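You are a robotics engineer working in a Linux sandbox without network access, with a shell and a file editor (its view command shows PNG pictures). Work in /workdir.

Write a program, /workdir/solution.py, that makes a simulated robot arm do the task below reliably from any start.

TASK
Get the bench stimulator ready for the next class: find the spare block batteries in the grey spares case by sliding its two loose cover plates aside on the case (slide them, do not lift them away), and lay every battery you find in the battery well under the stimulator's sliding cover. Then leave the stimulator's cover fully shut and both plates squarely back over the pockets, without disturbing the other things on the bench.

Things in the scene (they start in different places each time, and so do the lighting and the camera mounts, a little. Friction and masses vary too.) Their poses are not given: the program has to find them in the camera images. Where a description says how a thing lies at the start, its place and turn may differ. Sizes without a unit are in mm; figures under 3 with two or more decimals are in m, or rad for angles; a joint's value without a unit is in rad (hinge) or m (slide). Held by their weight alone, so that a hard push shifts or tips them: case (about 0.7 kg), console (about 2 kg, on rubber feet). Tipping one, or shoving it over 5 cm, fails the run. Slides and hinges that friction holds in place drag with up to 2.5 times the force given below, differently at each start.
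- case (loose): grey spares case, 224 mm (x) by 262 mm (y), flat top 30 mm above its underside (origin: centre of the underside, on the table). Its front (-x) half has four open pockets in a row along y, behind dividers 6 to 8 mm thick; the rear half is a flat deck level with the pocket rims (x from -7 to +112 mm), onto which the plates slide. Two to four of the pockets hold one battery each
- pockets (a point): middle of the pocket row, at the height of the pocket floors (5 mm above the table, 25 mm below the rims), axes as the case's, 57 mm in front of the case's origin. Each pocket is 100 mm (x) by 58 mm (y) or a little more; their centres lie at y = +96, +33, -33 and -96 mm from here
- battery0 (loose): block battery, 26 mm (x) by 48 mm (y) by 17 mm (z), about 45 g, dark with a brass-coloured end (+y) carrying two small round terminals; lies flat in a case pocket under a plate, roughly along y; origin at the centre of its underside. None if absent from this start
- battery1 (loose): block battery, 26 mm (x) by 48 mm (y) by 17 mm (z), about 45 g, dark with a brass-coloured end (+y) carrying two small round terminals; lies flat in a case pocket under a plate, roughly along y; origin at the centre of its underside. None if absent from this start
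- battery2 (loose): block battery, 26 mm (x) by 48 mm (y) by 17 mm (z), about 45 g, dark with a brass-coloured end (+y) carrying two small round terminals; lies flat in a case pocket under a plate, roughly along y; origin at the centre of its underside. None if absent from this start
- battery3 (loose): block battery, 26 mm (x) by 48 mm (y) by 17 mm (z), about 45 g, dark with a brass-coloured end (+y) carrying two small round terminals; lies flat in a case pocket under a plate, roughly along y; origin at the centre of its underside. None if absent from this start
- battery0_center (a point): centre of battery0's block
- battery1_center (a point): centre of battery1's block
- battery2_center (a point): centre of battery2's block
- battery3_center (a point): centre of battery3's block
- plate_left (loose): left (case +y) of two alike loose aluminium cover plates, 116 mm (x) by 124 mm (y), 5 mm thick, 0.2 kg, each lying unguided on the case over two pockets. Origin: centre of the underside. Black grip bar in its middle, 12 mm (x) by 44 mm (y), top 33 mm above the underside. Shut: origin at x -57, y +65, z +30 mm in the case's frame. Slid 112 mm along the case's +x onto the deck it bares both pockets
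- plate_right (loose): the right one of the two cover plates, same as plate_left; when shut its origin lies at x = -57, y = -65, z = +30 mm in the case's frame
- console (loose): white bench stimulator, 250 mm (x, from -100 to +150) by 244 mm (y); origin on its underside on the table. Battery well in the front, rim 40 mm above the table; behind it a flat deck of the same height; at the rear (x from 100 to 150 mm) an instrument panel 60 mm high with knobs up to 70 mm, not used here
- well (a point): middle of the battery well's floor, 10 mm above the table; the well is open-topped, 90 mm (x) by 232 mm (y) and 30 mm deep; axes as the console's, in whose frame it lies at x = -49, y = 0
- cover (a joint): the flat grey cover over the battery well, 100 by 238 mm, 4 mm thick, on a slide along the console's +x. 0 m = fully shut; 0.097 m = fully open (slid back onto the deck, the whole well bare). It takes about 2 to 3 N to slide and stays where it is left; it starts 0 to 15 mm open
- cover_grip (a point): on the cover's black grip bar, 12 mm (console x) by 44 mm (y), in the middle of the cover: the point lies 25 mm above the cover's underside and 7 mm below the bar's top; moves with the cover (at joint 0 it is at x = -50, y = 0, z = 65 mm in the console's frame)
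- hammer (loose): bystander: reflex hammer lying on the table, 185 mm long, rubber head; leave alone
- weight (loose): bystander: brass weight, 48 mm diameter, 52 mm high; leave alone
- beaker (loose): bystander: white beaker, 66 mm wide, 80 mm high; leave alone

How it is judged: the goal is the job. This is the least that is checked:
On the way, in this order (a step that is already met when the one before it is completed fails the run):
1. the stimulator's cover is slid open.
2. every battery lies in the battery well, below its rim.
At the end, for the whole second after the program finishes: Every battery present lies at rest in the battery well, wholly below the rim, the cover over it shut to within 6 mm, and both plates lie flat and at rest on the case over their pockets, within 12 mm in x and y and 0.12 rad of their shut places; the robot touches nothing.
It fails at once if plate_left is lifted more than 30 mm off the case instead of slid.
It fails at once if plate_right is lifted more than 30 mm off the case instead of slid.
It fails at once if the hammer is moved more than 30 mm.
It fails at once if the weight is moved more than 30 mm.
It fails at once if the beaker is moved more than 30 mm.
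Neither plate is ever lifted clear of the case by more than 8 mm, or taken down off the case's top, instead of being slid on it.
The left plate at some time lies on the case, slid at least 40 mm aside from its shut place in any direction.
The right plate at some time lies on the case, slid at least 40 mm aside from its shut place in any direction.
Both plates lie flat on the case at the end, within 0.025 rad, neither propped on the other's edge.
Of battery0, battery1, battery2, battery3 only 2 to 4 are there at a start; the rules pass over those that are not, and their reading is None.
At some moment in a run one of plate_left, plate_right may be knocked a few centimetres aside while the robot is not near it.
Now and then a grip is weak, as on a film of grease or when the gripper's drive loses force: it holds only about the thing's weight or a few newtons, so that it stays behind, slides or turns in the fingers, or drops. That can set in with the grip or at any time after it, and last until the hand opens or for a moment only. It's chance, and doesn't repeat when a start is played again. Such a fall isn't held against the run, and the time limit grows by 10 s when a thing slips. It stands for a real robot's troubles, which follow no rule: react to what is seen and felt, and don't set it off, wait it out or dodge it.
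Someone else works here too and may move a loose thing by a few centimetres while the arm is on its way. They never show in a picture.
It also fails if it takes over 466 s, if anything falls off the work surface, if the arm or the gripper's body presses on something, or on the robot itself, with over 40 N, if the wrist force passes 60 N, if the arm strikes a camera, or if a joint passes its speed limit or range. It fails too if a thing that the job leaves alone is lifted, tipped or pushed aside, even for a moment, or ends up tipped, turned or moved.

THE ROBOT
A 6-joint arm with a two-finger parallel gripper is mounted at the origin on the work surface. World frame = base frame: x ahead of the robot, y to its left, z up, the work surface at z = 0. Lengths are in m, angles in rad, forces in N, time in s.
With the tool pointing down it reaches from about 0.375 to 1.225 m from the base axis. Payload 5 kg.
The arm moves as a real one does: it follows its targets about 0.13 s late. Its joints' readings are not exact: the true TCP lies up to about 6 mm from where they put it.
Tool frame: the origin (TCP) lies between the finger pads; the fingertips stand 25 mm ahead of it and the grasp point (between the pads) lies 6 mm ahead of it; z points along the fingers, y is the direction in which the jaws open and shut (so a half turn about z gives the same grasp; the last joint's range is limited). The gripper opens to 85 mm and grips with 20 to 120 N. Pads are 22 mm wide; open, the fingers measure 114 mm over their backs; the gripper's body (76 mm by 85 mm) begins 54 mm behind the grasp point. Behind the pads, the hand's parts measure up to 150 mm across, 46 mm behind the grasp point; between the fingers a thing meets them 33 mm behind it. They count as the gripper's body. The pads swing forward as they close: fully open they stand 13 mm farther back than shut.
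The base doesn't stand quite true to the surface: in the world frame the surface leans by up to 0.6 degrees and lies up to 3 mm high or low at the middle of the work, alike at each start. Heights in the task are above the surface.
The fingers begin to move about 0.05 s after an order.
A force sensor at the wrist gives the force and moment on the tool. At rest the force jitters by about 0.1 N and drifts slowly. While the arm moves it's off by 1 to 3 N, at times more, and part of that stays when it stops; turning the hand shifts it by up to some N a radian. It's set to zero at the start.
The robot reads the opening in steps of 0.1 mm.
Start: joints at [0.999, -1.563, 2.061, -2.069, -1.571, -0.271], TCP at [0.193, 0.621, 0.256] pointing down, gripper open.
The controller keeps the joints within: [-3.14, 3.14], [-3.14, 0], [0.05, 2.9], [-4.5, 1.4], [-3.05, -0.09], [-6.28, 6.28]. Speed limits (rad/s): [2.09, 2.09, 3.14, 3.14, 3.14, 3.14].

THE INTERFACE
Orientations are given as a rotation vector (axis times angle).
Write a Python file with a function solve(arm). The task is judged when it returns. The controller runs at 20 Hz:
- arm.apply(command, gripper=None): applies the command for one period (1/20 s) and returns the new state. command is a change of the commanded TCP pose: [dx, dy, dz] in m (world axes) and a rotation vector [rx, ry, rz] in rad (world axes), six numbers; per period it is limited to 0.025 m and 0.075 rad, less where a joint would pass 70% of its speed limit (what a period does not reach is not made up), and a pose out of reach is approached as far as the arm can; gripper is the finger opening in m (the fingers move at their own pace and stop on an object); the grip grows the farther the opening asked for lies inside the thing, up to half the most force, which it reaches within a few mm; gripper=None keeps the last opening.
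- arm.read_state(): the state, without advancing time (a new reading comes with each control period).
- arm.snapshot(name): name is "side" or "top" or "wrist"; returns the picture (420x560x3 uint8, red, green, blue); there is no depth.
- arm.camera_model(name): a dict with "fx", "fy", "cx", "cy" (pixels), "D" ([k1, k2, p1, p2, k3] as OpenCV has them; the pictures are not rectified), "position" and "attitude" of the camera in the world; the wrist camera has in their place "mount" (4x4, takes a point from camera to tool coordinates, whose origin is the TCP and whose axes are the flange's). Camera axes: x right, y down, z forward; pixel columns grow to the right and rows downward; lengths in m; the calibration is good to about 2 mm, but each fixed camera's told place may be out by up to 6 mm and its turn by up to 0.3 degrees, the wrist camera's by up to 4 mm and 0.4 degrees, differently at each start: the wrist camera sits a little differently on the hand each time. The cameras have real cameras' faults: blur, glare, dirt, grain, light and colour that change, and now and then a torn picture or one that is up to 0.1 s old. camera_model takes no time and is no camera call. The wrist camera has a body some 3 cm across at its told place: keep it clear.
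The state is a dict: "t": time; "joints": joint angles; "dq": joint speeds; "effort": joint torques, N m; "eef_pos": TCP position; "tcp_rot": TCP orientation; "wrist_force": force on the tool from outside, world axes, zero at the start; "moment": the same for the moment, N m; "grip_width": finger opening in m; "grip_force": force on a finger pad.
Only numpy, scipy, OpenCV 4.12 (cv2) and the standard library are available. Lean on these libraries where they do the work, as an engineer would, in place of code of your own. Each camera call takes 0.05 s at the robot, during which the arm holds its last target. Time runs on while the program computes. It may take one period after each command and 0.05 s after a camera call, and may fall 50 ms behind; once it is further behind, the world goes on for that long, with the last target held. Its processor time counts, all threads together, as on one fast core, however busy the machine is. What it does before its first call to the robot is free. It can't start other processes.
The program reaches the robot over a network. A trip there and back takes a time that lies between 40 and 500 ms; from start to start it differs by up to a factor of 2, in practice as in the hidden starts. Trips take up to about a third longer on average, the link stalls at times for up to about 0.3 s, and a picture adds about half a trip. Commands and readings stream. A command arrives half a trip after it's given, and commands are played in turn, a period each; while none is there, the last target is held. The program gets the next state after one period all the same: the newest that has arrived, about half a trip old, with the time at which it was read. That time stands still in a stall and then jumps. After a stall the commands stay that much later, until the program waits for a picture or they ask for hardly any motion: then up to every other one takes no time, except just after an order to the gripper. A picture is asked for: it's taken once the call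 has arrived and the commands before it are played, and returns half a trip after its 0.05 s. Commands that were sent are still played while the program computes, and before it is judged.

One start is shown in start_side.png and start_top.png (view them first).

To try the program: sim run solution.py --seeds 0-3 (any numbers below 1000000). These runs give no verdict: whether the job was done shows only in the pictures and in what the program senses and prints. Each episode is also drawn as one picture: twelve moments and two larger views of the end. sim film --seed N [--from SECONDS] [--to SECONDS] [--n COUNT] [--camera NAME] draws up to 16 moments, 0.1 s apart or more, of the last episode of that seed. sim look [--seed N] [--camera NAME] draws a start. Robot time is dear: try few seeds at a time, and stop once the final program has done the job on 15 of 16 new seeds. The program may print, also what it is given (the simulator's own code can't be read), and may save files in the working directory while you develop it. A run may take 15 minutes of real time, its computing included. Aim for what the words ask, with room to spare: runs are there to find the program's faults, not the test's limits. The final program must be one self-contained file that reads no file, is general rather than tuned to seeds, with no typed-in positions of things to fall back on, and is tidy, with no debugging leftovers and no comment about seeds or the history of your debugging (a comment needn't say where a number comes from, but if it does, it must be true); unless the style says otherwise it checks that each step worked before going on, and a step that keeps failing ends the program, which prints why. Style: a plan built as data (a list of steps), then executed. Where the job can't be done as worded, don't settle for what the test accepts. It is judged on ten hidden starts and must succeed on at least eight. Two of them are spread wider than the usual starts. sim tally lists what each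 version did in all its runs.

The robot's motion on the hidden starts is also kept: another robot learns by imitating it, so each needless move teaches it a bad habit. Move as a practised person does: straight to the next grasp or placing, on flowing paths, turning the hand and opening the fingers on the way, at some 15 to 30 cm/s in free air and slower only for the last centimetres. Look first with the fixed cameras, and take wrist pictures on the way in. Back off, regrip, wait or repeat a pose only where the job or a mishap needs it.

View /workdir/start_side.png

View /workdir/start_top.png

```bash
cd /workdir; ls -la; sim --help; sim run --help; sim look --help; sim film --help; nproc; python3 -c "import cv2,scipy,numpy;print(cv2.__version__,scipy.__version__,numpy.__version__)"; pip list 2>/dev/null
```

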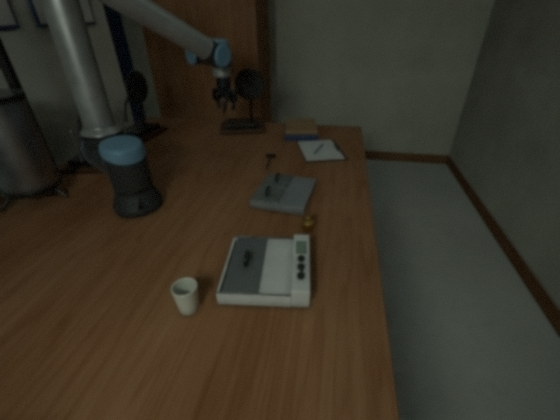

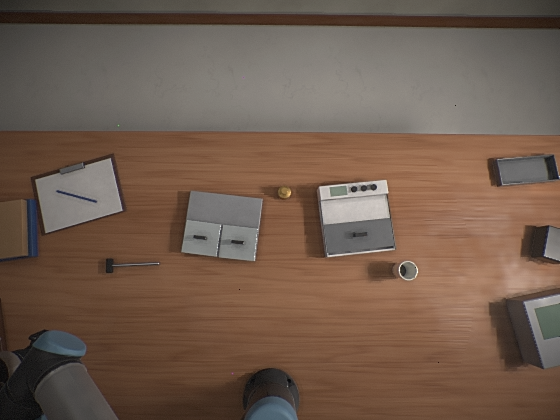

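```text
total 532
drwxr-xr-x  3 agent agent   4096 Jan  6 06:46 .
drwxr-xr-x 23 root  root    4096 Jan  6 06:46 ..
drwxr-xr-x  2 agent agent   4096 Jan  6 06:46 pics
-rw-r--r--  1 agent agent 259361 Jan  1  1970 start_side.png
-rw-r--r--  1 agent agent 267451 Jan  1  1970 start_top.png
usage: sim [-h] {run,look,film,tally} ...

positional arguments:
  {run,look,film,tally}

options:
  -h, --help            show this help message and exit
usage: sim run [-h] [--seeds SEEDS] [--film] program

positional arguments:
  program

options:
  -h, --help     show this help message and exit
  --seeds SEEDS
  --film
usage: sim look [-h] [--seed SEED] [--camera CAMERA]

options:
  -h, --help       show this help message and exit
  --seed SEED
  --camera CAMERA
usage: sim film [-h] [--seed SEED] [--from START] [--to STOP] [--n N]
                [--camera CAMERA]

options:
  -h, --help       show this help message and exit
  --seed SEED
  --from START
  --to STOP
  --n N
  --camera CAMERA
4
4.12.0 1.16.1 2.3.5
```

```bash
cd /workdir; ls pics; sim tally; for s in 0 1 2; do sim look --seed $s --camera top; done; sim look --seed 0 --camera wrist; sim look --seed 0; ls pics; which sim; python3 -c "import matplotlib"
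```

```text
no runs yet
picture: /workdir/pics/look_1.png
picture: /workdir/pics/look_2.png
picture: /workdir/pics/look_3.png
picture: /workdir/pics/look_4.png
picture: /workdir/pics/look_5.png
look_1.png
look_2.png
look_3.png
look_4.png
look_5.png
/bin/sim
Traceback (most recent call last):
  File "<string>", line 1, in <module>
    import matplotlib
ModuleNotFoundError: No module named 'matplotlib'
```

View /workdir/pics/look_1.png

View /workdir/pics/look_2.png

View /workdir/pics/look_3.png

View /workdir/pics/look_4.png

View /workdir/pics/look_5.png

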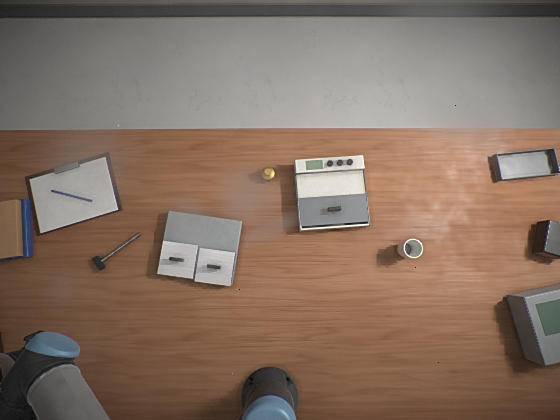

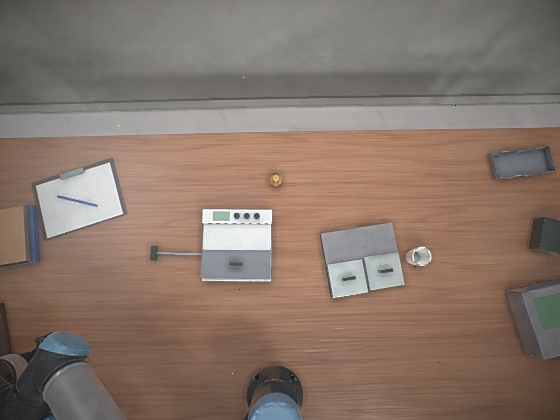

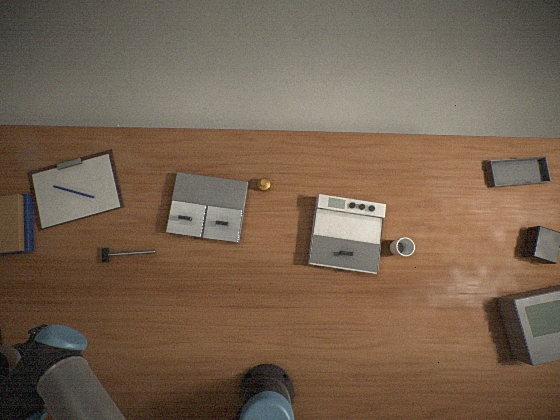

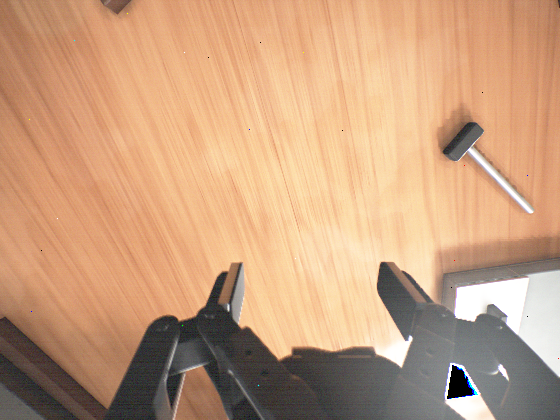

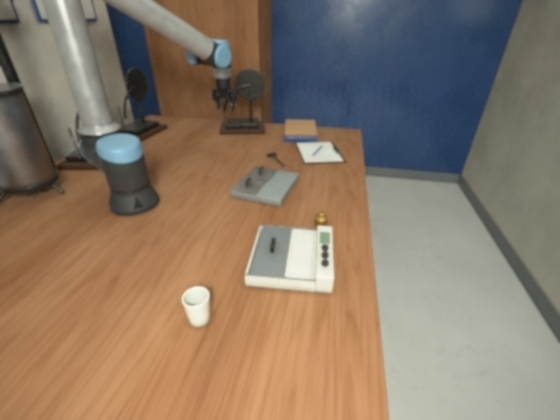

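```bash
cd /workdir; mkdir -p data dev; cat > dev/probe0.py <<'E'
import numpy as np, cv2, pickle, time, os
def solve(arm):
    s=arm.read_state(); print(s)
    ms={n:arm.camera_model(n) for n in("side","top","wrist")}
    for n in ms: print(n,ms[n])
    ims={}
    for n in ms:
        ims[n]=arm.snapshot(n); print(n,arm.read_state()['t'])
    for i in range(10):
        s=arm.apply([0,0,0.005,0,0,0]); print(s['t'],s['eef_pos'])
    for i in range(14):
        s=arm.apply([0,0,0,0,0,0]); print(s['t'],s['eef_pos'])
    print(os.getcwd())
    pickle.dump((ms,ims,s),open('/workdir/data/p0_%d.pkl'%(abs(ms['top']['position'][0])*1e7),'wb'))
E
sim run dev/probe0.py --seeds 0; ls data pics
```

```text
seed 0: ran (5.35 s)
  peaks (forces smoothed over 0.04 s; joint_speed as a share of its limit): {'wrist_N': 1.02, 'joint_speed': 0.06}
  printed:
    {'t': 0.0, 'joints': array([ 0.99899642, -1.56330181,  2.0612069 , -2.06879862, -1.57079963,
           -0.27100946]), 'dq': array([ 0.0004446 , -0.00018444, -0.00072421, -0.00045863, -0.00050227,
           -0.00031651]), 'effort': array([ 5.82589424e-02, -4.25173029e+01, -4.11368423e+01, -4.10107309e+00,
           -4.38651107e-03,  1.60516495e-03]), 'eef_pos': array([0.19259487, 0.6208256 , 0.25634283]), 'tcp_rot': array([-2.52917646e+00, -1.86351086e+00, -1.44532004e-04]), 'wrist_force': array([0., 0., 0.]), 'moment': array([-3.15423371e-05, -4.43810760e-04,  2.68465744e-04]), 'grip_force': 0.0, 'grip_width': 0.085392}
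    side {'fx': 307.7666666666667, 'fy': 307.7666666666667, 'cx': 283.56, 'cy': 205.74333333333334, 'D': array([0., 0., 0., 0., 0.]), 'position': array([ 0.7912845 , -0.96575141,  0.66308271]), 'attitude': array([-2.11090513, -0.19613283,  0.09609614])}
    top {'fx': 344.45250000000004, 'fy': 343.56, 'cx': 272.12375, 'cy': 211.46875, 'D': array([-0.05142,  0.05377, -0.00019,  0.00067, -0.01749]), 'position': array([ 0.437181  , -0.01524485,  1.23077501]), 'attitude': array([-2.12905511,  2.14546319, -0.16495802])}
    wrist {'fx': 234.42999999999998, 'fy': 251.22999999999996, 'cx': 279.60499999999996, 'cy': 207.855, 'D': array([0., 0., 0., 0., 0.]), 'mount': array([[-1.05869106e-04, -9.45626823e-01, -3.25253593e-01,
             8.56643999e-02],
           [ 9.99999447e-01, -4.40403950e-04,  9.54912557e-04,
            -1.82207160e-02],
           [-1.04623390e-03, -3.25253312e-01,  9.45626347e-01,
            -1.17238622e-01],
           [ 0.00000000e+00,  0.00000000e+00,  0.00000000e+00,
             1.00000000e+00]])}
    side 0.5667
    top 1.45
    wrist 2.2833
    2.3083 [0.19259714 0.62083065 0.25634302]
    2.3583 [0.19259862 0.62083249 0.25634846]
    2.4083 [0.19259436 0.6208265  0.25634422]
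    2.4583 [0.19259457 0.62083381 0.25634712]
    2.4917 [0.19259434 0.62083093 0.25634696]
    2.5167 [0.19259653 0.62082846 0.25634029]
    2.5667 [0.19259395 0.62082963 0.25634485]
    2.6167 [0.1925941  0.62082735 0.25634567]
    2.6667 [0.19259626 0.62082761 0.25634363]
    2.8417 [0.19259467 0.62082846 0.25634132]
    2.8917 [0.19259519 0.62083023 0.25637667]
    2.9167 [0.19255187 0.62075224 0.25659421]
    2.9667 [0.19249261 0.62064275 0.25840452]
    3.0167 [0.19250033 0.62065729 0.26188795]
    3.0667 [0.1925473  0.6207359  0.26630349]
    3.1167 [0.19258218 0.62079879 0.27109082]
    3.1833 [0.19260779 0.62084042 0.27766462]
    3.2333 [0.19261814 0.62086188 0.28266024]
    3.2833 [0.19261632 0.62086826 0.28765266]
    3.325 [0.19261918 0.62087038 0.29181573]
    3.3333 [0.19262068 0.62087182 0.29265109]
    3.3833 [0.19261849 0.62087063 0.29764075]
    3.4333 [0.19267005 0.62096657 0.30202237]
    3.4833 [0.19271665 0.62103766 0.30458969]
    /workdir
seed 0 drawn, picture: /workdir/pics/film_1_0.png
1 run
data:
p0_4371810.pkl

pics:
film_1_0.png
look_1.png
look_2.png
look_3.png
look_4.png
look_5.png
```

View /workdir/pics/film_1_0.png

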